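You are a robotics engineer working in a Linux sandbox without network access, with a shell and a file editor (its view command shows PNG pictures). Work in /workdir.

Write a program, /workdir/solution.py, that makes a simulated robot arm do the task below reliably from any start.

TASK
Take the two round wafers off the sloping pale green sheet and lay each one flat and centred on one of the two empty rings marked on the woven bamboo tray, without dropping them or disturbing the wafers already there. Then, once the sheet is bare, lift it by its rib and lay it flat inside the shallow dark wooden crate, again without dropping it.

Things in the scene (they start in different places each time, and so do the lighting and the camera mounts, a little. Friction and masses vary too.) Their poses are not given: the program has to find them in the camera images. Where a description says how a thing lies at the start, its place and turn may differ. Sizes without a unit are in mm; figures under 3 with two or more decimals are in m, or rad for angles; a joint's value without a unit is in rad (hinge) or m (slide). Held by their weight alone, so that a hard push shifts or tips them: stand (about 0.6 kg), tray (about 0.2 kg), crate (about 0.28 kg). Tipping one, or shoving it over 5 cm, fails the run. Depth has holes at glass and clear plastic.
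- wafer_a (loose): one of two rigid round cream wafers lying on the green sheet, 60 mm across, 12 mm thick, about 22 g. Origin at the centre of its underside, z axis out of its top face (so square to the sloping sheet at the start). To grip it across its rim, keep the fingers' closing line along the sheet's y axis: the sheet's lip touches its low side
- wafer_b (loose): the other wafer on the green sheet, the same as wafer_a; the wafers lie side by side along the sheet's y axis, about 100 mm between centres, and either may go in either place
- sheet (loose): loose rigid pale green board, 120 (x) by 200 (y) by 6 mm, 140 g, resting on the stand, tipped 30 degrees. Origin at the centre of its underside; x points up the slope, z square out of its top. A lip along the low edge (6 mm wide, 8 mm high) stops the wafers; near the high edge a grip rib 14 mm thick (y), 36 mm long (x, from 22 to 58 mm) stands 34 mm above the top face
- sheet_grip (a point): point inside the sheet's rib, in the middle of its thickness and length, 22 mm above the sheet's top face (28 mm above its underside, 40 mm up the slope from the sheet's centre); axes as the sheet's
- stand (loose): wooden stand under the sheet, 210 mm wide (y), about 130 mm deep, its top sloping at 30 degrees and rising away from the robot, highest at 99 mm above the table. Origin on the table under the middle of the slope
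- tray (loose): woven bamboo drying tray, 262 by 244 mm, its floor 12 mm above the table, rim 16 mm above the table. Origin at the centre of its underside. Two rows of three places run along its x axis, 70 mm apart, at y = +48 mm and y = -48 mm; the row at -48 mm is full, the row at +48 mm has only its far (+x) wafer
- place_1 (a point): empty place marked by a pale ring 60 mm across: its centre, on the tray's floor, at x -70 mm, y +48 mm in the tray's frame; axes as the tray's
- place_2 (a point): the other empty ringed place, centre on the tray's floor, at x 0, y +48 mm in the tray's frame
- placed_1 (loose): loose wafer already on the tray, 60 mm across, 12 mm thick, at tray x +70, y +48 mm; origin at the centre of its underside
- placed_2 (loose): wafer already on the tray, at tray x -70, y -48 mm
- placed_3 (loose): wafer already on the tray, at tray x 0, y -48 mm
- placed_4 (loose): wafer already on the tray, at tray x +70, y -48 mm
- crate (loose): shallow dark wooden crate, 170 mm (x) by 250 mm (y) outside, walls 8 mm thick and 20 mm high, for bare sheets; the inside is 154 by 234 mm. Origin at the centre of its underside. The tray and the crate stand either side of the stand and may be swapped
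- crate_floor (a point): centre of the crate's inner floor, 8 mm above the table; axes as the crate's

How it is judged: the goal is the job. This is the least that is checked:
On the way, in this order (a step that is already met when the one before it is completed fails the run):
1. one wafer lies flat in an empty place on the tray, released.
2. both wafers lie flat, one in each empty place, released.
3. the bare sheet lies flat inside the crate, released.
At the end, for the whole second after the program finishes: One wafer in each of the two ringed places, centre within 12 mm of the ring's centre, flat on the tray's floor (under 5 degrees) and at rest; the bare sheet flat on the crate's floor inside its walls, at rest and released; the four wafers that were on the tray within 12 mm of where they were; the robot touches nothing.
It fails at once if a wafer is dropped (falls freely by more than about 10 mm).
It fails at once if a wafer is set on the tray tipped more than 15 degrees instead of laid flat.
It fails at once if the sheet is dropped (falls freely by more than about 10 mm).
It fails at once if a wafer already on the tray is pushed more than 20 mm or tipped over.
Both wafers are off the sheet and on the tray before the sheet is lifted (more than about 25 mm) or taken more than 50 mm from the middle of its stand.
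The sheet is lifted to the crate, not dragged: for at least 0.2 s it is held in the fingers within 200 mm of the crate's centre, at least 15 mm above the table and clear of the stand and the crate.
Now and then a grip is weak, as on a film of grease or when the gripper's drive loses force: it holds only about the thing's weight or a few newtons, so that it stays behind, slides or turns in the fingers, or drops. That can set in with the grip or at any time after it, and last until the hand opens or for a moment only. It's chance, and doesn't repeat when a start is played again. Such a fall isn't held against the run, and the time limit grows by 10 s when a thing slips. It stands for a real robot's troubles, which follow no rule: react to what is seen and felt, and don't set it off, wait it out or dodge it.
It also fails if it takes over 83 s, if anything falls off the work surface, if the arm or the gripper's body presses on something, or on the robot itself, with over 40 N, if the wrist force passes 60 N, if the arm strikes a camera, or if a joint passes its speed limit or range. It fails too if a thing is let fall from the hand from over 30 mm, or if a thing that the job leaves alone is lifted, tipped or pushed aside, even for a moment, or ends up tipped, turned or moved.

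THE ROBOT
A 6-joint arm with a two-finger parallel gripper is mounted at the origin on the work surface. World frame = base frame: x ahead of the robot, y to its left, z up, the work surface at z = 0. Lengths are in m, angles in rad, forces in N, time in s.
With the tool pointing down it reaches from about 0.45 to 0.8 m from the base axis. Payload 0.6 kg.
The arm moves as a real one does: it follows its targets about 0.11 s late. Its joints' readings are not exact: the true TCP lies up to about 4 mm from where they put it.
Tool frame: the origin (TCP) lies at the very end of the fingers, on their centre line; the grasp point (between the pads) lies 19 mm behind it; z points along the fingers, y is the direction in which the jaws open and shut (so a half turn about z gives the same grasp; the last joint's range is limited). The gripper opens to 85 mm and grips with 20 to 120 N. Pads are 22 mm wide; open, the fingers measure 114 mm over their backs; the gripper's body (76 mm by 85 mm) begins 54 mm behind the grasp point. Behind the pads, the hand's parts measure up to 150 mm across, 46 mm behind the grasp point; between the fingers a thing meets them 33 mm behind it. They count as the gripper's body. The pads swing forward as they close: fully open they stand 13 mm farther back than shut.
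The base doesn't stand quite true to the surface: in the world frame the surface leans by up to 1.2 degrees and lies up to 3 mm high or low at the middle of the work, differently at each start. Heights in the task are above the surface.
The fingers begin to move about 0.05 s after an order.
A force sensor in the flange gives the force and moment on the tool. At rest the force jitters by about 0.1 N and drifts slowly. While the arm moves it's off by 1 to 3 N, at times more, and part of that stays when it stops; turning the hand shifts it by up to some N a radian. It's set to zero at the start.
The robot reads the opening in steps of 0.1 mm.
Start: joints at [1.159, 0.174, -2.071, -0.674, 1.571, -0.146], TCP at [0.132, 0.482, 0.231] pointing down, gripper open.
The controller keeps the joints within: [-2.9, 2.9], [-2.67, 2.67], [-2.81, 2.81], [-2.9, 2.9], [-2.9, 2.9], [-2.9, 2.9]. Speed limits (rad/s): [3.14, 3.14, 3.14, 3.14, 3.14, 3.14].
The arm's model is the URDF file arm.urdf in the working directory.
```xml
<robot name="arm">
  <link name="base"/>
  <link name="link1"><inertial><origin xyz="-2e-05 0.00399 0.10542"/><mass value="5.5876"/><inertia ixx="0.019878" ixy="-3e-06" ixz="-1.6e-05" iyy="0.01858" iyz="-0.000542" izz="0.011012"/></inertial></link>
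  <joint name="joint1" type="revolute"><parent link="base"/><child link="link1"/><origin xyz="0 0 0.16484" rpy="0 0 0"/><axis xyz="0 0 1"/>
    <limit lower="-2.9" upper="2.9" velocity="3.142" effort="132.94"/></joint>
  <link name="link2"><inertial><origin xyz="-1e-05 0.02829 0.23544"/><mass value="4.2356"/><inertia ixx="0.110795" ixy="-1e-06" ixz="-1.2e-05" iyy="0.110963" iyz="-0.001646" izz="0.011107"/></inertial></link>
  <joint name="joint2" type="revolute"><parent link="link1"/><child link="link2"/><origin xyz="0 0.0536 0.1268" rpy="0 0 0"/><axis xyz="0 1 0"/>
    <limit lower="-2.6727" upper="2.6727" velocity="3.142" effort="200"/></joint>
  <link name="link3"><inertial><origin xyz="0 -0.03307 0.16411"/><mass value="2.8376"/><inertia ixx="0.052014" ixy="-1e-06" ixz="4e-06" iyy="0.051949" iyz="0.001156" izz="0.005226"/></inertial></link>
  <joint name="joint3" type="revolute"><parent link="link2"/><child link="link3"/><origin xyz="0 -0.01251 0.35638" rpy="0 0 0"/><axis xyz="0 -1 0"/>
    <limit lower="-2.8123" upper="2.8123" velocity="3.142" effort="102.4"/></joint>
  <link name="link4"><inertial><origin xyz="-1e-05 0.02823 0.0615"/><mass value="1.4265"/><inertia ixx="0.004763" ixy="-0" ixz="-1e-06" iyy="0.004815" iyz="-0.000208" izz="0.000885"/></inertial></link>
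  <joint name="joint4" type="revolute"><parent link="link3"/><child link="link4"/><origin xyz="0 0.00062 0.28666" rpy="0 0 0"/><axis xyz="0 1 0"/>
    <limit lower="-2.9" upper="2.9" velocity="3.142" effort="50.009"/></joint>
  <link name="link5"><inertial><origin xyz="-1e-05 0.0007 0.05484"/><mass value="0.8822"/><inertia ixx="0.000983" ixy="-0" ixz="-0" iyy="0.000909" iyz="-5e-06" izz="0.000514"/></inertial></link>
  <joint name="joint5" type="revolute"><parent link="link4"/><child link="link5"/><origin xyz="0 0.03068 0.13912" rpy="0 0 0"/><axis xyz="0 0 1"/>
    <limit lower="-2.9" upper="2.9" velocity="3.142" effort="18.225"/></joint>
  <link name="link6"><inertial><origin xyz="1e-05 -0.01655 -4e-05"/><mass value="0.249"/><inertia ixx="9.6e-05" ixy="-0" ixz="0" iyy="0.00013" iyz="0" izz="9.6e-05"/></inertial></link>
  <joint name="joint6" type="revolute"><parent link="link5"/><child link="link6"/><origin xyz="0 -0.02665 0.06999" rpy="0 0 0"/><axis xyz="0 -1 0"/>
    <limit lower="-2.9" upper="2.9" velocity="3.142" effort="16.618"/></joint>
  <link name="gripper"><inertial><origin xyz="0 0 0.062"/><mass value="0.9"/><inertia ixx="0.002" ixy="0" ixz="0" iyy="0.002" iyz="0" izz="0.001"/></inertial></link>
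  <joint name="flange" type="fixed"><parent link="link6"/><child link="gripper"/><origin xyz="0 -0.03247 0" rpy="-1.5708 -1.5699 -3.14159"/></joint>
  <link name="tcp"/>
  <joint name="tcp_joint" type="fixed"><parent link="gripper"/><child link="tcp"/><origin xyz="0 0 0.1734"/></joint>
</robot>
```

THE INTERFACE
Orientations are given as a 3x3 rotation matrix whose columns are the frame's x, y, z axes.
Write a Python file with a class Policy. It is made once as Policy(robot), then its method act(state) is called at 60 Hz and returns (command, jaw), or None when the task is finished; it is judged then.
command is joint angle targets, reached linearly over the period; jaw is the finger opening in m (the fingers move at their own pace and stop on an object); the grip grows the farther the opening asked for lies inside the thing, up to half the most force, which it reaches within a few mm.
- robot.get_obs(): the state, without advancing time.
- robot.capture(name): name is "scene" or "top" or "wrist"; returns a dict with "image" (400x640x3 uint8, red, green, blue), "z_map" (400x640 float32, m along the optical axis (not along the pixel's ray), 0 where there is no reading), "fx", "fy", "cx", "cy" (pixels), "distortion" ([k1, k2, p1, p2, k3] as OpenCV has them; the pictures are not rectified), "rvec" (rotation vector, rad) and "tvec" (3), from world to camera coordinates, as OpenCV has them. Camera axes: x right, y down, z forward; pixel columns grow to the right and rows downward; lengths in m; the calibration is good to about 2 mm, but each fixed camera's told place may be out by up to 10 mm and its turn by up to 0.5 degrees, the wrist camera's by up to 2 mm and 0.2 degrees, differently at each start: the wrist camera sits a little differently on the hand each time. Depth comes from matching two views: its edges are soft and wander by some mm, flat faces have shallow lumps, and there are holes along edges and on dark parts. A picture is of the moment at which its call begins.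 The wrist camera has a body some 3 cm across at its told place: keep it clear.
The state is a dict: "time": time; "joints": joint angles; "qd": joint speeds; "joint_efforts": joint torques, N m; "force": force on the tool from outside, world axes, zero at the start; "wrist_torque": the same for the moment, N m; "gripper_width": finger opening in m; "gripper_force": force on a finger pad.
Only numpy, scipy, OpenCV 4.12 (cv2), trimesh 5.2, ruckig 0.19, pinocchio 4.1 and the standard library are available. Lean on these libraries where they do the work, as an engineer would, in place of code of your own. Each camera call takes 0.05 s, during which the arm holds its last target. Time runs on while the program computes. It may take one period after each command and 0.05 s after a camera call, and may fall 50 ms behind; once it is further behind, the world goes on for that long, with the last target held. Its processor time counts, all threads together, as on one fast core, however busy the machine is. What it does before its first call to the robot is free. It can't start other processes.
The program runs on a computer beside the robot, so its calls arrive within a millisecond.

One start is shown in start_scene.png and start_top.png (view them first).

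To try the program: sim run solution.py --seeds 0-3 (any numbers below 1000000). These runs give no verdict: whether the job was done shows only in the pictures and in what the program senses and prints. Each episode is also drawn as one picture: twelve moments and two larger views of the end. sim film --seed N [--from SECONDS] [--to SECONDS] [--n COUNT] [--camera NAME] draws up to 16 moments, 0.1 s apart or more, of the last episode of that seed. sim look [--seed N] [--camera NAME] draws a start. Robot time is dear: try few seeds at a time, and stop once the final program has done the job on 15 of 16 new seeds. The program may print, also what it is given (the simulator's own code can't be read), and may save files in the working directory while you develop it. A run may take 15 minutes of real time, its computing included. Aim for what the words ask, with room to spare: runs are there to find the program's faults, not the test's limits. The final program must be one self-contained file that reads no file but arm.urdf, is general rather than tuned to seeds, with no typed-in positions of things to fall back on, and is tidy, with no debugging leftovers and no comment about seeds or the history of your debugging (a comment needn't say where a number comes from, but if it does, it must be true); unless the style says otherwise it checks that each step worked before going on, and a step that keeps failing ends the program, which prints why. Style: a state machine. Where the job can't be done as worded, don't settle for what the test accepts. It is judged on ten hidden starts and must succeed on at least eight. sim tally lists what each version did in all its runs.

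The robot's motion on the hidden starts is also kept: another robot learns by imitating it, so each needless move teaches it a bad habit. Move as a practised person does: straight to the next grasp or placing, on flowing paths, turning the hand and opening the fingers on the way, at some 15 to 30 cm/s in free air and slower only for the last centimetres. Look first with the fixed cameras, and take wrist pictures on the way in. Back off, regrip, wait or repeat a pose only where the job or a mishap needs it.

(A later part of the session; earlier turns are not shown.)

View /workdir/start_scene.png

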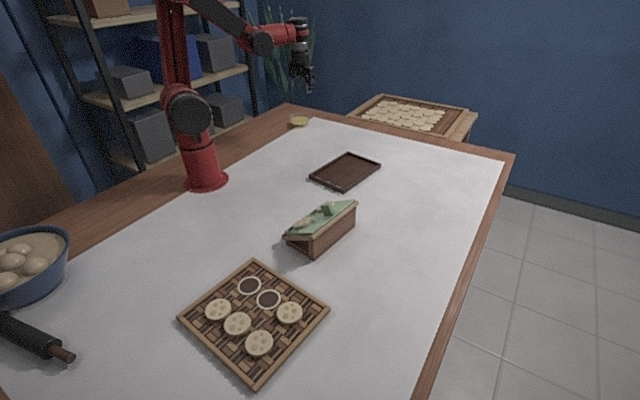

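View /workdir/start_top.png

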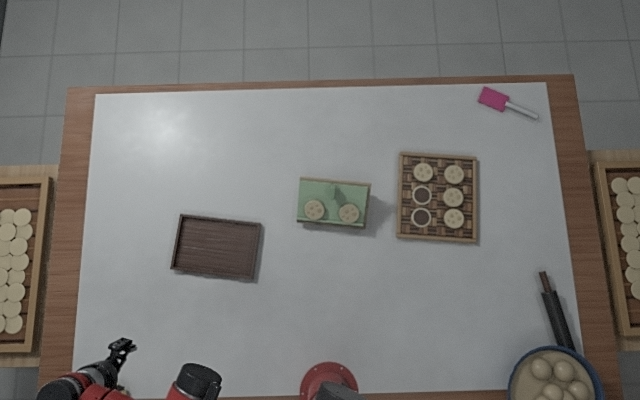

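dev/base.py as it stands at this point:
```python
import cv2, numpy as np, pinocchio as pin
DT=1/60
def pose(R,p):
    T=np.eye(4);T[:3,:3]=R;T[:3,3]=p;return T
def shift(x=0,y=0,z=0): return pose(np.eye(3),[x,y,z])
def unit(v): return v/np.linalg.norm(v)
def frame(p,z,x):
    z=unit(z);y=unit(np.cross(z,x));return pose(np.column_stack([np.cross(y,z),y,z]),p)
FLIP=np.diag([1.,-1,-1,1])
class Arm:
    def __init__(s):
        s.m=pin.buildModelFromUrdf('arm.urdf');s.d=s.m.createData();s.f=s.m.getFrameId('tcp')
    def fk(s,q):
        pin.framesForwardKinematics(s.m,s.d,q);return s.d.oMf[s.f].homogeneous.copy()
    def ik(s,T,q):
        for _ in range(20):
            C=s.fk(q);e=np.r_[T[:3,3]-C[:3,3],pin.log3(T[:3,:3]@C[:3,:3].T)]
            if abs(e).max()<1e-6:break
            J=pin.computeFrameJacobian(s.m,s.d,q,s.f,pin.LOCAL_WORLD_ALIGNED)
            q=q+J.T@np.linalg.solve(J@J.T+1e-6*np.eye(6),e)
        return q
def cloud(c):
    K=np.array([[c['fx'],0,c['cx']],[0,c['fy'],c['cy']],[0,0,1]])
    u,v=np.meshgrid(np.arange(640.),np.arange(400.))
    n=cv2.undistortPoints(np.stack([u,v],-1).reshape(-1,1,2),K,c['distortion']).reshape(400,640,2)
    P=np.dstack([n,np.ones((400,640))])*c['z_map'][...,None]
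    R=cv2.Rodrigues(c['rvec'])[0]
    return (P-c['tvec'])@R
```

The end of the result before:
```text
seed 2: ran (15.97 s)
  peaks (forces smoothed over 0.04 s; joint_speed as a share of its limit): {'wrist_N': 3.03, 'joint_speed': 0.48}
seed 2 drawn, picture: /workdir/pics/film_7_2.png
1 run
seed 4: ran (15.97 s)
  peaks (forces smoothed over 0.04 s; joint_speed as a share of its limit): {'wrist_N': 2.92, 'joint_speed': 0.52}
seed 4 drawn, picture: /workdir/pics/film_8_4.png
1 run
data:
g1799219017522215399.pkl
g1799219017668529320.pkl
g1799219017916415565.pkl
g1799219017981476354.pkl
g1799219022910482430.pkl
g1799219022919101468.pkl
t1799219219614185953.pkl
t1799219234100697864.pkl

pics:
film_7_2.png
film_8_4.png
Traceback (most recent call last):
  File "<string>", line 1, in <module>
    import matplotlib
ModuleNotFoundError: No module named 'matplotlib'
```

```bash
cd /workdir; cat > dev/v3.py <<'E'
import pickle,glob,sys;sys.path.insert(0,'dev')
from base import *
np.set_printoptions(precision=2,suppress=True,linewidth=200)
A=Arm();rows=[]
for fn in sorted(glob.glob('data/t*.pkl')):
    log,caps=pickle.load(open(fn,'rb'))
    ims=[c['image'][...,::-1] for c in caps[1:10]]
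    rows.append(np.vstack([np.hstack(ims[i:i+3]) for i in (0,3,6)]))
    for c in caps:
        if c['name']!='wrist':continue
        C=pose(cv2.Rodrigues(c['rvec'])[0],c['tvec']);print(c['st']['time'],1000*(np.linalg.inv(A.fk(c['st']['joints']))@np.linalg.inv(C))[:3,3],np.abs(c['st']['qd']).max())
for st,q,j in log[::10]:
    print('%.2f'%st['time'],1000*(A.fk(st['joints'])-A.fk(q))[:3,3],1000*(st['joints']-q),st['force'],st['wrist_torque'],'%.4f %.1f'%(st['gripper_width'],st['gripper_force']))
cv2.imwrite('dev/a.png',rows[0]);cv2.imwrite('dev/b.png',rows[1])
E
python3 dev/v3.py
```

View /workdir/dev/a.png

View /workdir/dev/b.png

```text
1.8167 [  83.5    -5.24 -142.74] 0.7402676131151571
2.2333 [  83.49   -5.23 -142.72] 0.28908981171236814
3.0667 [  83.49   -5.23 -142.7 ] 0.003422420759696993
3.5167 [  83.49   -5.25 -142.71] 0.4420665227969784
4.3667 [  83.49   -5.22 -142.71] 0.003591036315596502
5.6167 [  83.5    -5.24 -142.72] 0.004042333262190842
7.0167 [  83.49   -5.26 -142.7 ] 0.8624262778704451
7.9167 [  83.49   -5.24 -142.75] 0.002616162249317043
9.1667 [  83.48   -5.25 -142.68] 0.004932084509927685
14.5167 [  83.5    -5.23 -142.74] 0.004635977914917843
1.8167 [  83.49   -5.22 -142.7 ] 0.7299951172914465
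2.2333 [  83.48   -5.23 -142.7 ] 0.30984983567644925
3.0667 [  83.49   -5.23 -142.71] 0.0021115455158998136
3.5167 [  83.49   -5.24 -142.71] 0.4237537604865032
4.3667 [  83.47   -5.23 -142.7 ] 0.0031710040390521823
5.6167 [  83.48   -5.21 -142.7 ] 0.0030152910760267476
7.0167 [  83.49   -5.22 -142.71] 0.9547904052359603
7.9167 [  83.49   -5.24 -142.69] 0.004046506082122162
9.1667 [  83.48   -5.22 -142.71] 0.005486935739568882
14.5167 [  83.49   -5.25 -142.74] 0.0020094278074624244
0.00 [0. 0. 0.] [0. 0. 0. 0. 0. 0.] [0. 0. 0.] [ 0.   -0.    0.01] 0.0854 0.0
0.22 [-1.29  0.61 -0.43] [ 2.47  2.04  4.25  6.04  0.9  -1.22] [0.04 0.02 0.21] [-0.   -0.01 -0.  ] 0.0850 0.0
0.38 [-5.6   5.97  0.91] [13.19  9.49 22.97 20.76  4.71 -6.07] [-0.93  0.73 -0.4 ] [ 0.04  0.02 -0.01] 0.0850 0.0
0.55 [-11.9   12.88   1.59] [ 29.33  19.36  46.61  42.72   9.61 -12.11] [-0.95  0.88 -0.61] [0.03 0.03 0.01] 0.0850 0.0
0.72 [-19.06  20.98   2.82] [ 50.27  25.1   70.47  70.36  14.67 -16.36] [-1.08  1.2  -0.12] [0.03 0.06 0.  ] 0.0850 0.0
0.88 [-25.77  28.81   4.12] [ 74.57  19.65  86.42 101.34  17.31 -15.87] [-0.36  1.86 -0.45] [0.02 0.09 0.01] 0.0850 0.0
1.05 [-31.01  35.21   5.3 ] [ 99.28  -4.85  89.51 137.48  15.43 -10.34] [-0.21  2.48  0.37] [0.02 0.13 0.01] 0.0850 0.0
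1.22 [-33.91  39.62   7.1 ] [118.74 -53.11  77.24 177.02   8.5   -3.89] [-0.25  0.83 -0.33] [0.01 0.18 0.01] 0.0850 0.0
1.38 [-34.43  41.02   7.62] [ 125.24 -104.62   48.08  200.39   -0.76   -3.23] [ 0.15  2.4  -2.07] [0.   0.24 0.01] 0.0850 0.0
1.55 [-32.31  39.05   7.37] [ 114.75 -122.27    8.21  174.67   -8.07  -10.95] [-0.68  1.52 -1.41] [0.01 0.29 0.01] 0.0850 0.0
1.72 [-28.89  34.09   5.8 ] [ 91.81 -99.21 -27.47 110.84  -8.77 -21.59] [-0.92  1.36 -1.34] [0.03 0.36 0.  ] 0.0850 0.0
1.93 [-16.95  19.34   3.1 ] [ 46.72 -48.66 -32.26  39.45  -5.68 -22.53] [ 0.53  0.89 -2.06] [ 0.01  0.4  -0.03] 0.0850 0.0
2.10 [-15.95  19.2    4.21] [ 41.17 -41.53 -39.13  19.51  -2.61 -25.32] [-0.42  2.82 -0.63] [0.14 0.39 0.03] 0.0850 0.0
2.32 [-4.64  5.82  2.21] [ 11.88 -13.81 -13.46   3.91  -1.37 -11.19] [ 0.56  2.67 -1.01] [ 0.09  0.37 -0.02] 0.0850 0.0
2.48 [-3.66  4.57  1.39] [  8.62  -9.33 -11.03   1.23   0.07  -7.42] [ 0.03  2.95 -1.31] [0.14 0.42 0.01] 0.0850 0.0
2.65 [-0.43  0.86  0.41] [ 1.56 -1.65 -1.38  0.21  0.16 -1.33] [-0.06  3.43 -0.87] [0.18 0.43 0.02] 0.0850 0.0
2.82 [-0.01  0.31  0.21] [ 0.51 -0.43 -0.1  -0.05  0.19 -0.06] [-0.1   3.79 -1.01] [0.17 0.44 0.02] 0.0850 0.0
2.98 [-0.02  0.25  0.12] [ 0.38 -0.26 -0.1  -0.06  0.2   0.  ] [-0.13  3.49 -1.26] [0.19 0.42 0.01] 0.0850 0.0
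3.20 [-0.43  0.95  0.82] [ 2.2  -3.61 -1.37  2.37 -0.94  1.83] [-0.24  3.54 -1.06] [0.17 0.43 0.03] 0.0850 0.0
3.37 [-3.73  8.7   8.6 ] [ 20.87 -34.65 -13.41  20.42 -10.77  17.22] [ 0.55  4.46 -0.22] [0.2  0.41 0.06] 0.0850 0.0
3.58 [-4.07  8.76  8.17] [ 20.86 -33.54 -17.19  17.66 -12.05  18.42] [ 1.14  3.41 -0.72] [0.15 0.38 0.01] 0.0850 0.0
3.75 [-5.23 11.31 10.93] [ 25.74 -40.75 -25.78  14.98 -14.48  22.3 ] [ 0.27  3.01 -0.87] [0.14 0.44 0.  ] 0.0850 0.0
3.92 [-1.75  2.57  2.05] [ 6.28 -9.68 -7.61  4.28 -4.86  6.98] [ 0.    3.11 -1.86] [0.15 0.44 0.02] 0.0850 0.0
4.08 [-0.06  0.06  0.06] [ 0.23 -0.2  -0.24 -0.05 -0.33  0.58] [ 0.    3.27 -1.36] [0.15 0.42 0.02] 0.0850 0.0
4.25 [0.02 0.16 0.2 ] [ 0.31 -0.25 -0.12 -0.31 -0.04  0.06] [ 0.25  3.38 -0.75] [0.17 0.42 0.02] 0.0850 0.0
4.47 [-0.23 -0.07 -0.14] [-0.34  1.07 -0.66 -2.07  0.37 -0.5 ] [ 0.2   3.33 -1.27] [0.16 0.43 0.02] 0.0850 0.0
4.63 [-5.9  -5.92 -8.47] [-15.35  32.24 -12.99 -42.75   8.01 -12.27] [ 0.18  2.85 -1.78] [0.14 0.47 0.  ] 0.0634 0.0
4.80 [-12.16 -12.13 -17.05] [-29.79  61.07 -32.83 -90.85  15.59 -24.27] [-0.09  2.27 -1.27] [ 0.15  0.48 -0.  ] 0.0600 0.0
4.97 [-11.37 -11.05 -15.41] [-25.78  49.38 -37.62 -86.42  14.35 -21.98] [-0.43  3.66 -1.42] [0.18 0.42 0.02] 0.0600 0.0
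5.13 [-4.48 -3.72 -5.13] [ -9.01  16.05 -16.93 -34.77   6.36  -8.84] [ 0.65  4.08 -0.67] [0.19 0.39 0.04] 0.0600 0.0
5.30 [-0.74  0.05 -0.36] [-0.35  0.62 -2.7  -3.3   1.04 -1.04] [ 0.26  3.27 -0.93] [0.18 0.41 0.02] 0.0600 0.0
5.47 [-0.51 -0.12 -0.7 ] [-0.35  0.59 -1.39 -0.51  0.31 -0.2 ] [ 0.12  3.39 -1.1 ] [0.17 0.41 0.03] 0.0600 0.0
5.68 [-0.21 -0.22 -0.51] [-0.39  0.66 -0.47 -0.17  0.04 -0.  ] [ 0.07  3.49 -1.27] [0.17 0.42 0.03] 0.0600 0.0
5.85 [ 0.37  3.7  -0.2 ] [ 8.34  5.92  1.63 -8.95 -5.43  8.33] [-0.06  3.69 -1.31] [0.18 0.42 0.03] 0.0418 0.0
6.02 [ 2.17 14.07  0.45] [ 30.75  21.3    5.79 -36.44 -17.55  28.99] [ 0.58  4.33 -0.88] [0.22 0.41 0.05] 0.0167 0.0
6.18 [ 3.66 25.71  0.47] [ 55.34  38.96   0.49 -78.87 -28.38  56.64] [ 0.06  4.14 -0.9 ] [0.21 0.39 0.04] 0.0140 0.0
6.35 [ 4.41 36.07 -0.07] [  73.53   48.54  -21.39 -127.94  -28.53   81.48] [-1.11  3.64 -1.33] [0.2  0.37 0.03] 0.0140 0.0
6.52 [ 5.11 42.14  0.02] [  78.19   39.65  -53.9  -163.67  -16.02   94.04] [ 0.49  4.42 -0.74] [0.18 0.29 0.02] 0.0140 0.0
6.68 [ 4.95 42.75 -0.01] [  69.67   14.96  -83.52 -168.33    1.71   89.75] [-0.61  3.2  -0.55] [0.12 0.22 0.01] 0.0140 0.0
6.85 [ 4.   37.94 -0.3 ] [  53.21   -8.83  -95.08 -144.05   15.54   72.2 ] [ 0.09  3.38 -0.78] [ 0.09  0.12 -0.03] 0.0140 0.0
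7.02 [ 2.52 28.16  0.39] [  34.52  -20.88  -83.38 -103.83   18.41   49.01] [1.33 2.91 0.07] [ 0.08  0.06 -0.04] 0.0140 0.0
7.23 [ 0.18 16.92 -1.19] [ 17.95 -16.38 -53.42 -54.49  13.19  24.58] [ 0.39  3.68 -0.4 ] [ 0.14  0.02 -0.03] 0.0140 0.0
7.40 [-1.28  5.84 -1.16] [  4.58  -7.32 -22.68 -19.43   5.19   8.78] [0.42 2.73 0.05] [ 0.06 -0.01 -0.03] 0.0140 0.0
7.57 [-1.    0.86 -0.76] [-0.1  -1.33 -4.56 -1.8   0.79  0.93] [0.39 3.19 0.13] [ 0.08  0.   -0.03] 0.0140 0.0
7.73 [-0.55  0.43 -0.45] [-0.02 -0.55 -1.86 -0.05  0.2   0.05] [ 0.31  3.2  -0.28] [ 0.1  -0.   -0.02] 0.0140 0.0
7.90 [-0.23  0.17 -0.15] [-0.03 -0.31 -0.79 -0.    0.07  0.04] [ 0.76  3.52 -0.5 ] [ 0.09 -0.01 -0.02] 0.0140 0.0
8.12 [-0.03  0.08  4.88] [ 0.03 -8.87  5.8  14.99  0.13  0.  ] [ 0.38  3.47 -0.22] [ 0.11 -0.01 -0.02] 0.0273 0.0
8.28 [ 1.29 -0.86 19.51] [  0.07 -34.22  20.18  49.3   -0.02   0.02] [0.51 3.23 1.89] [ 0.08 -0.   -0.03] 0.0521 0.0
8.45 [ 0.47 -0.33 22.22] [  0.02 -44.88  17.74  61.8   -0.06  -0.01] [-0.33  3.02  0.49] [ 0.08  0.   -0.03] 0.0759 0.0
8.62 [-0.42  0.25 11.5 ] [ -0.05 -26.33   7.34  37.11  -0.04   0.01] [ 0.61  2.58 -0.37] [ 0.08 -0.02 -0.02] 0.0850 0.0
8.78 [-0.66  0.46 -0.13] [ 0.01 -1.36  0.98  6.49 -0.02  0.01] [ 0.47  3.27 -0.25] [ 0.09 -0.01 -0.03] 0.0850 0.0
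8.95 [ 0.6  -0.42  0.72] [ 0.02 -0.22  1.45 -0.13 -0.02  0.02] [0.53 2.91 0.81] [ 0.07 -0.03 -0.02] 0.0850 0.0
9.12 [ 0.27 -0.2   0.34] [-0.01 -0.13  0.67 -0.02 -0.03  0.  ] [0.49 2.72 0.48] [ 0.1  -0.   -0.02] 0.0850 0.0
9.33 [ 0.09 -0.07  0.36] [-0.   -0.6   0.32  0.63 -0.01 -0.01] [0.65 3.03 0.33] [ 0.1  -0.01 -0.02] 0.0850 0.0
9.50 [ 0.27 -0.18  2.25] [ 0.01 -4.41  0.77  3.76 -0.01  0.01] [0.4  2.85 0.46] [ 0.09 -0.02 -0.02] 0.0850 0.0
9.67 [ 0.13 -0.1   3.36] [ 0.01 -7.28  1.14  7.68 -0.03 -0.01] [0.83 3.16 0.59] [ 0.1  -0.02 -0.03] 0.0850 0.0
9.83 [ 0.04 -0.04  3.78] [ 0.   -8.54  1.24  9.58 -0.04  0.01] [0.7  2.89 0.1 ] [ 0.08 -0.02 -0.02] 0.0850 0.0
10.00 [-0.04  0.02  3.26] [ 0.   -7.63  0.92  8.76 -0.05 -0.01] [0.1  2.68 0.25] [ 0.08 -0.01 -0.02] 0.0850 0.0
10.17 [-0.07  0.03  1.95] [-0.   -4.72  0.49  5.58 -0.06  0.01] [0.4  2.91 0.37] [ 0.09 -0.   -0.02] 0.0850 0.0
10.33 [-0.05  0.01  0.53] [-0.02 -1.35  0.16  1.78 -0.02 -0.  ] [-0.29  2.73  0.31] [ 0.08  0.   -0.04] 0.0850 0.0
10.50 [ 0.04 -0.06  0.11] [-0.03 -0.13  0.11  0.07 -0.02  0.01] [-0.05  2.69  0.23] [ 0.08  0.01 -0.03] 0.0850 0.0
10.67 [ 0.06 -0.05  0.12] [ 0.   -0.13  0.11  0.01 -0.04 -0.01] [0.22 3.   0.33] [ 0.1   0.01 -0.03] 0.0850 0.0
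10.83 [ 0.06 -0.08  0.05] [-0.03  0.06  0.1  -0.27 -0.04 -0.  ] [0.33 2.85 0.37] [ 0.08 -0.01 -0.03] 0.0850 0.0
11.00 [ -0.58   0.34 -12.24] [ -0.09  26.91  -3.76 -28.34  -0.02   0.01] [ 0.72  2.96 -0.5 ] [ 0.1  -0.01 -0.02] 0.0850 0.0
11.17 [ -1.93   1.33 -32.44] [ -0.04  65.88 -19.39 -77.48  -0.02  -0.  ] [ 0.25  2.71 -0.84] [ 0.1  -0.   -0.04] 0.0850 0.0
11.33 [ -0.74   0.57 -33.09] [  0.06  61.78 -32.9  -91.72  -0.02  -0.01] [-0.11  2.6  -0.8 ] [ 0.07 -0.   -0.03] 0.0850 0.0
11.50 [  0.47  -0.28 -13.96] [  0.08  24.39 -20.64 -48.99  -0.04   0.03] [1.55 2.98 0.33] [ 0.07 -0.01 -0.01] 0.0850 0.0
11.67 [ 0.31 -0.3   0.23] [-0.09 -0.16 -2.82 -6.58 -0.05 -0.16] [0.84 3.42 0.44] [ 0.09 -0.03 -0.02] 0.0850 0.0
11.83 [-1.07 -3.73 -0.94] [-5.87  3.88  4.76  3.04 -0.12 -5.89] [ 0.31  2.54 -0.14] [ 0.07 -0.01 -0.03] 0.0850 0.0
12.00 [ -1.56 -12.53  -0.63] [-18.18  11.54  19.67  10.39  -0.15 -17.13] [ 0.68  1.7  -0.04] [ 0.04 -0.01 -0.03] 0.0850 0.0
12.17 [ -2.   -23.48   0.53] [-34.45  17.86  33.87  16.4   -0.16 -33.5 ] [0.29 2.09 0.63] [ 0.04 -0.01 -0.03] 0.0850 0.0
12.33 [ -2.68 -34.67   1.19] [-53.35  20.97  41.4   20.38  -0.22 -52.96] [0.23 2.39 0.67] [ 0.05 -0.02 -0.02] 0.0850 0.0
12.50 [ -3.29 -44.88   1.85] [-73.15  17.56  37.74  19.6   -0.16 -72.95] [-0.27  1.52  0.26] [ 0.04 -0.01 -0.02] 0.0850 0.0
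12.67 [ -3.76 -52.42   2.33] [-89.82   6.67  21.17  13.55  -0.12 -89.89] [0.87 2.96 0.13] [ 0.05 -0.02 -0.02] 0.0850 0.0
12.83 [ -4.08 -56.38   2.63] [-98.97  -9.7   -5.16   3.4   -0.09 -99.58] [ 1.27  2.69 -0.72] [ 0.07 -0.02 -0.02] 0.0850 0.0
13.00 [ -4.57 -56.31   3.07] [-97.77 -28.26 -36.43 -10.31  -0.   -99.13] [0.96 3.4  0.29] [ 0.09 -0.01 -0.01] 0.0850 0.0
13.17 [ -4.36 -52.3    3.  ] [-86.75 -40.59 -60.48 -22.3    0.06 -88.78] [ 0.94  2.93 -0.74] [ 0.09 -0.01 -0.02] 0.0850 0.0
13.33 [ -4.19 -44.59   2.38] [-69.2  -45.04 -73.22 -29.84   0.12 -71.92] [-1.27  3.83  0.55] [ 0.11 -0.01 -0.02] 0.0850 0.0
13.50 [ -3.86 -34.2    1.58] [-49.38 -41.44 -71.6  -30.98   0.16 -52.59] [-0.47  3.39 -0.28] [ 0.12  0.   -0.03] 0.0850 0.0
13.67 [ -3.33 -22.4    0.76] [-30.19 -31.31 -56.76 -25.61   0.18 -33.72] [-0.05  3.98  0.55] [ 0.14 -0.02 -0.03] 0.0850 0.0
13.83 [ -2.7  -11.08   0.04] [-13.82 -18.05 -34.4  -16.01   0.15 -17.37] [0.64 3.62 0.22] [ 0.14 -0.02 -0.02] 0.0850 0.0
14.00 [-1.53 -2.97 -0.25] [ -3.22  -6.17 -12.53  -5.81   0.14  -5.54] [0.46 3.54 0.38] [ 0.1  -0.01 -0.02] 0.0850 0.0
14.17 [-0.32 -0.35 -0.07] [-0.32 -0.94 -2.   -0.93  0.07 -0.48] [0.56 2.88 0.12] [ 0.1  0.  -0. ] 0.0850 0.0
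14.33 [-0.04 -0.26  0.07] [-0.34 -0.5  -0.72 -0.28  0.01  0.03] [ 0.21  2.89 -0.33] [ 0.09 -0.01 -0.03] 0.0850 0.0
14.50 [ 0.04 -0.25  0.02] [-0.38 -0.22 -0.33 -0.09  0.04 -0.01] [0.13 2.95 0.11] [ 0.09  0.   -0.03] 0.0850 0.0
```

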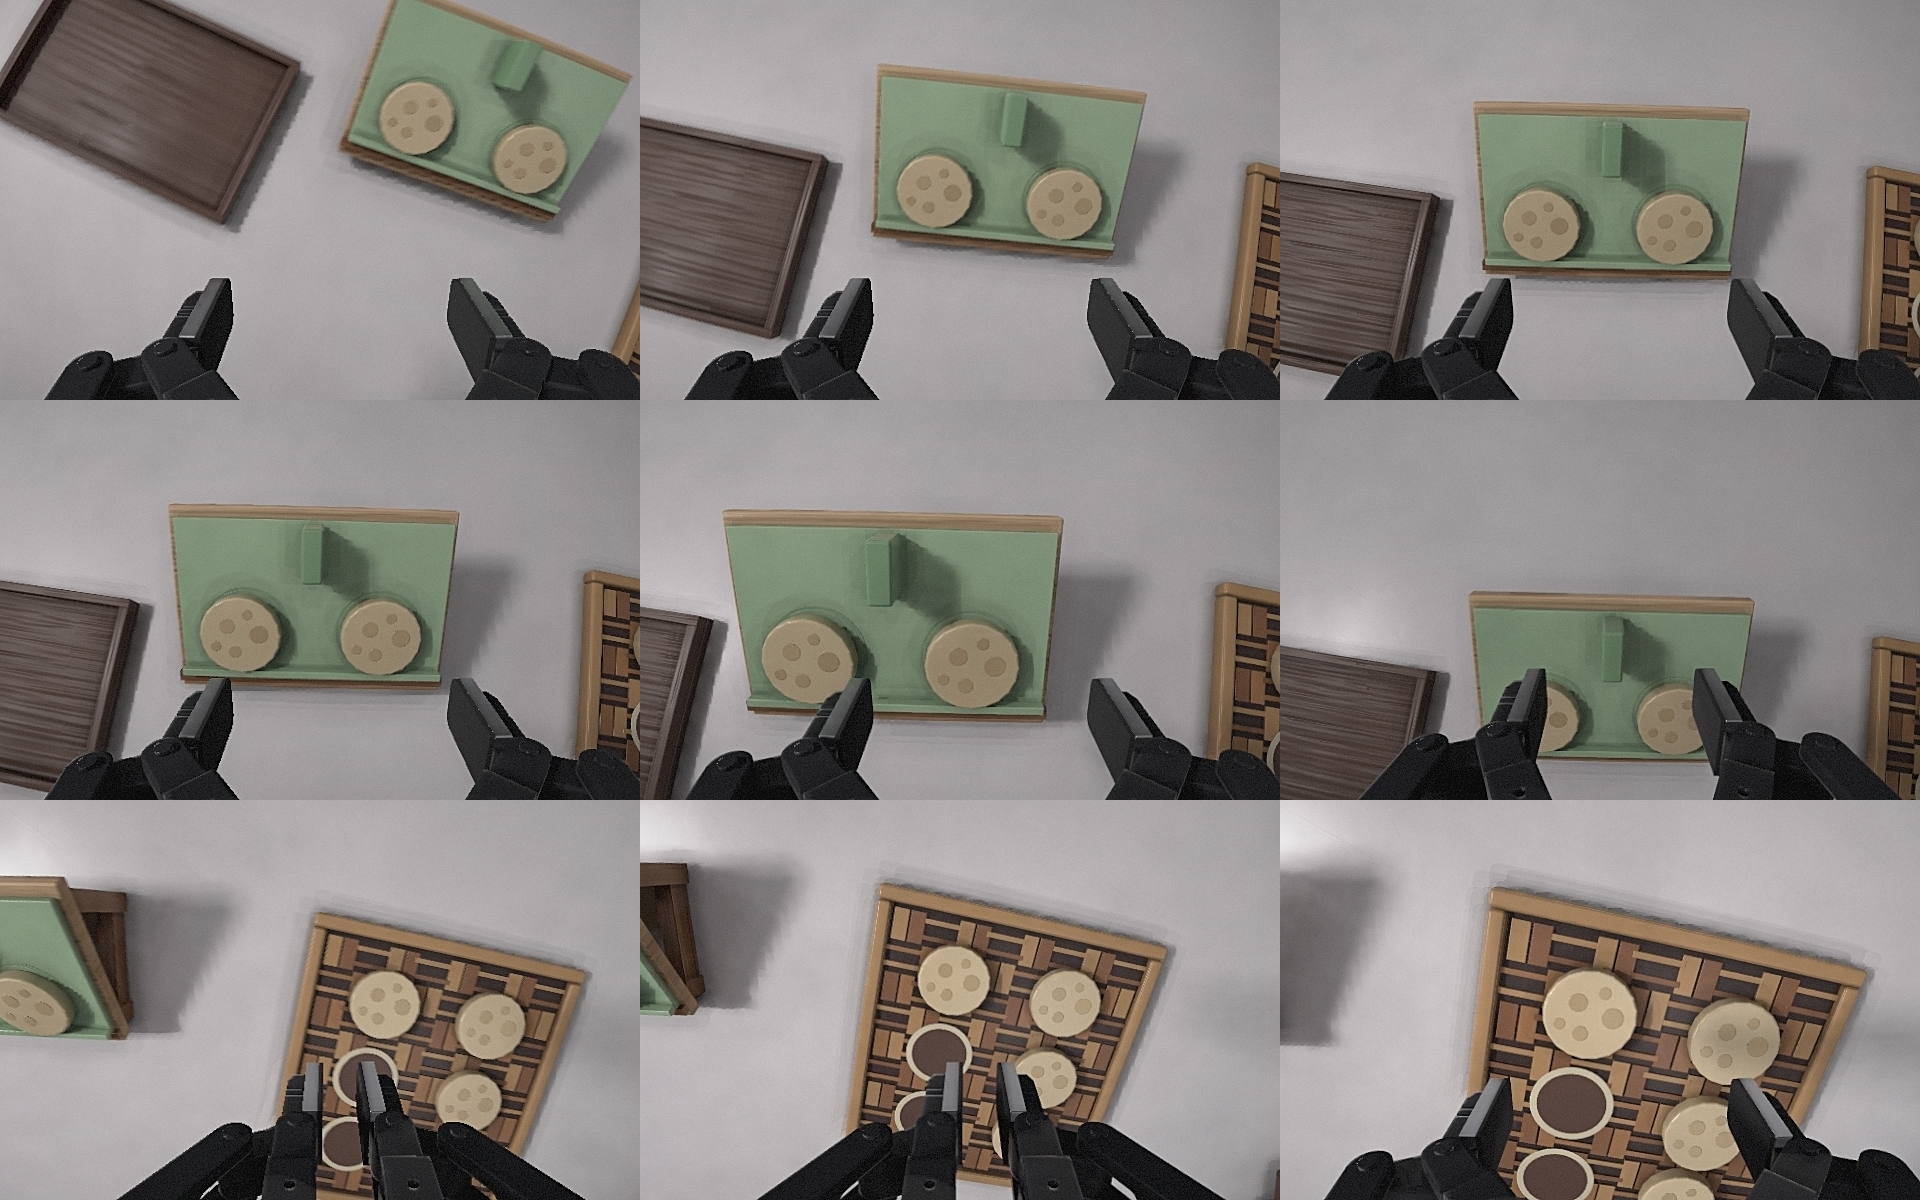

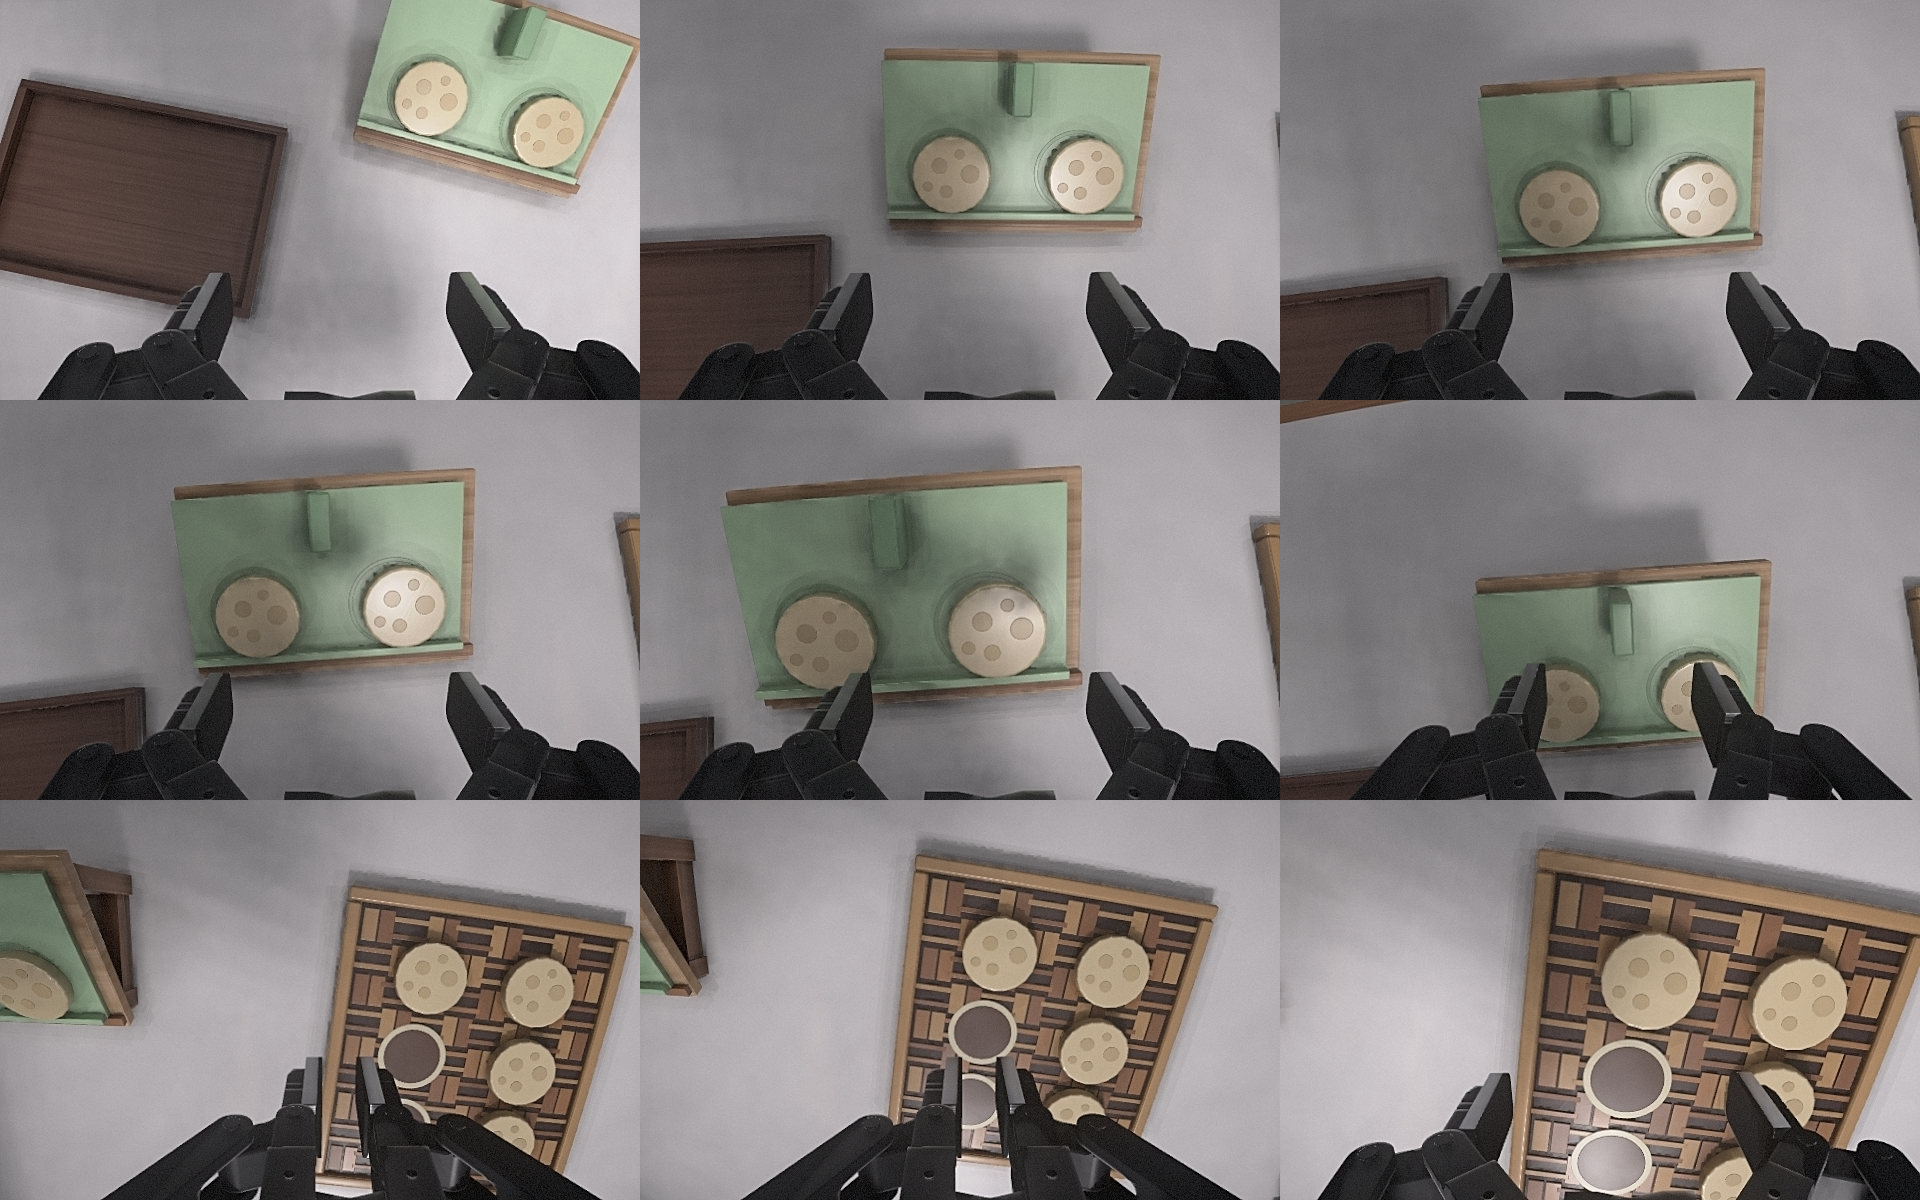

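```bash
cd /workdir; cat > dev/v4.py <<'E'
import pickle,glob,sys;sys.path.insert(0,'dev')
from base import *
np.set_printoptions(precision=2,suppress=True,linewidth=200)
cm=lambda x,lo,hi: cv2.applyColorMap(np.clip((x-lo)/(hi-lo)*255,0,255).astype(np.uint8),cv2.COLORMAP_TURBO)
def fit(g):
    k=np.ones(len(g),bool)
    for t in (.01,.005,.003,.002,.002):
        c=g[k].mean(0);n=np.linalg.svd(g[k]-c,full_matrices=False)[2][2];n*=np.sign(n[2]);k=abs((g-c)@n)<t
    return c,n,((g[k]-c)@n).std()
A=Arm();rows=[]
for fn in sorted(glob.glob('data/t*.pkl')):
  log,caps=pickle.load(open(fn,'rb'));c0=None
  for i,c in enumerate(caps):
    P=cloud(c);ok=c['z_map']>0;f=cv2.GaussianBlur(c['image'],(0,0),1).astype(float)+1
    t=ok&(abs(P[...,2])<.02)&(abs(np.log(f[...,0]/f[...,2]))<.1)&(P[...,0]>.3)&(abs(P[...,1])<.6)
    w=np.median(f[t],0);tc,tn,ts=fit(P[t][::5]);f/=w
    a=np.log(f[...,0]/f[...,1]);b=np.log(f[...,1]/f[...,2]);m=ok&(a<-.08)&(P[...,2]>.02)&(P[...,2]<.13)&(f[...,1]>.3)
    s=''
    if m.sum()>1000:
        sc,sn,ss=fit(P[m]);c0=sc if c0 is None else c0;s=f'sheet {np.degrees(np.arccos(sn@tn)):.2f} {np.degrees(np.arctan2(-sn[1],-sn[0])):.2f} off {(sc-c0)@sn*1000:.2f} sd {ss*1000:.2f}'
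    print(i,c['name'],w/w[1],'table',np.degrees(tn[:2]),'%.2f %.2f'%(1000*((tc-[.6,0,0])@tn),ts*1000),s)
    if i in(5,9) or (i==10 and len(rows)>2):
        h=(P-sc)@sn if i==5 else (P-tc)@tn
        rows.append(np.hstack([cm(h,-.008,.032)*ok[...,None],cm(a,-.3,.3),cm(b,-.1,.5)]))
cv2.imwrite('dev/a.png',np.vstack(rows))
E
python3 dev/v4.py
```

View /workdir/dev/a.png

```text
0 top [0.99 1.   1.01] table [-0.33 -0.85] 8.19 1.11 sheet 11.65 -33.96 off 0.00 sd 1.11
1 wrist [1.02 1.   1.01] table [-0.   -0.58] -0.65 0.75 sheet 29.91 -2.09 off -21.79 sd 0.78
2 wrist [1.02 1.   1.01] table [ 0.04 -0.6 ] -0.87 0.75 sheet 29.84 -2.04 off -21.75 sd 0.73
3 wrist [1.03 1.   1.01] table [ 0.06 -0.61] -0.91 0.74 sheet 29.89 -2.08 off -21.68 sd 0.71
4 wrist [1.03 1.   1.01] table [ 0.06 -0.62] -0.88 0.73 sheet 29.91 -2.04 off -21.69 sd 0.69
5 wrist [1.03 1.   1.01] table [ 0.05 -0.63] -0.81 0.70 sheet 30.00 -2.11 off -21.70 sd 0.66
6 wrist [1.03 1.   1.01] table [ 0.06 -0.61] -0.56 0.73 sheet 29.90 -2.10 off -21.34 sd 0.67
7 wrist [1.02 1.   1.01] table [ 0.01 -0.73] -0.46 0.73 sheet 29.85 -0.35 off -20.79 sd 0.69
8 wrist [1.02 1.   1.01] table [ 0.01 -0.75] -0.31 0.72 sheet 28.41 -0.96 off -21.84 sd 0.77
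9 wrist [1.02 1.   1.01] table [ 0.02 -0.75] -0.18 0.67 
10 wrist [1.03 1.   1.01] table [ 0.06 -0.62] 1.18 0.72 sheet 29.96 -6.93 off -13.67 sd 0.74
11 top [0.99 1.   1.01] table [-0.35 -0.86] 8.23 1.11 sheet 12.17 -36.46 off -0.14 sd 1.13
12 scene [1.02 1.   0.99] table [-0.22 -1.22] -1.35 1.04 sheet 0.14 82.26 off -14.91 sd 1.11
0 top [0.99 1.   1.  ] table [0.93 0.2 ] -7.02 1.12 sheet 16.60 -41.42 off 0.00 sd 1.21
1 wrist [1.03 1.   1.02] table [0.97 0.4 ] 2.22 0.74 sheet 29.96 -4.63 off -43.52 sd 0.78
2 wrist [1.03 1.   1.02] table [1.   0.37] 2.35 0.72 sheet 29.87 -4.51 off -43.20 sd 0.73
3 wrist [1.02 1.   1.02] table [1.   0.36] 2.43 0.72 sheet 29.85 -4.51 off -43.08 sd 0.71
4 wrist [1.03 1.   1.02] table [1.   0.36] 2.39 0.71 sheet 29.87 -4.55 off -43.11 sd 0.70
5 wrist [1.03 1.   1.02] table [0.99 0.35] 2.35 0.68 sheet 29.92 -4.50 off -43.33 sd 0.67
6 wrist [1.02 1.   1.02] table [1.   0.36] 2.87 0.72 sheet 29.98 -4.55 off -42.89 sd 0.67
7 wrist [1.02 1.   1.01] table [0.94 0.16] 2.31 0.72 sheet 29.66 -2.46 off -42.78 sd 0.70
8 wrist [1.02 1.   1.02] table [0.93 0.12] 2.47 0.72 
9 wrist [1.03 1.   1.02] table [0.94 0.12] 2.33 0.67 
10 wrist [1.02 1.   1.02] table [0.99 0.24] 2.48 0.73 sheet 29.98 -10.77 off -32.00 sd 0.76
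11 top [0.99 1.   1.  ] table [0.92 0.18] -7.09 1.10 sheet 16.22 -42.09 off -0.42 sd 1.14
12 scene [1.02 1.   1.  ] table [0.89 0.22] 8.27 1.05 sheet 1.55 21.77 off 15.68 sd 1.19
```

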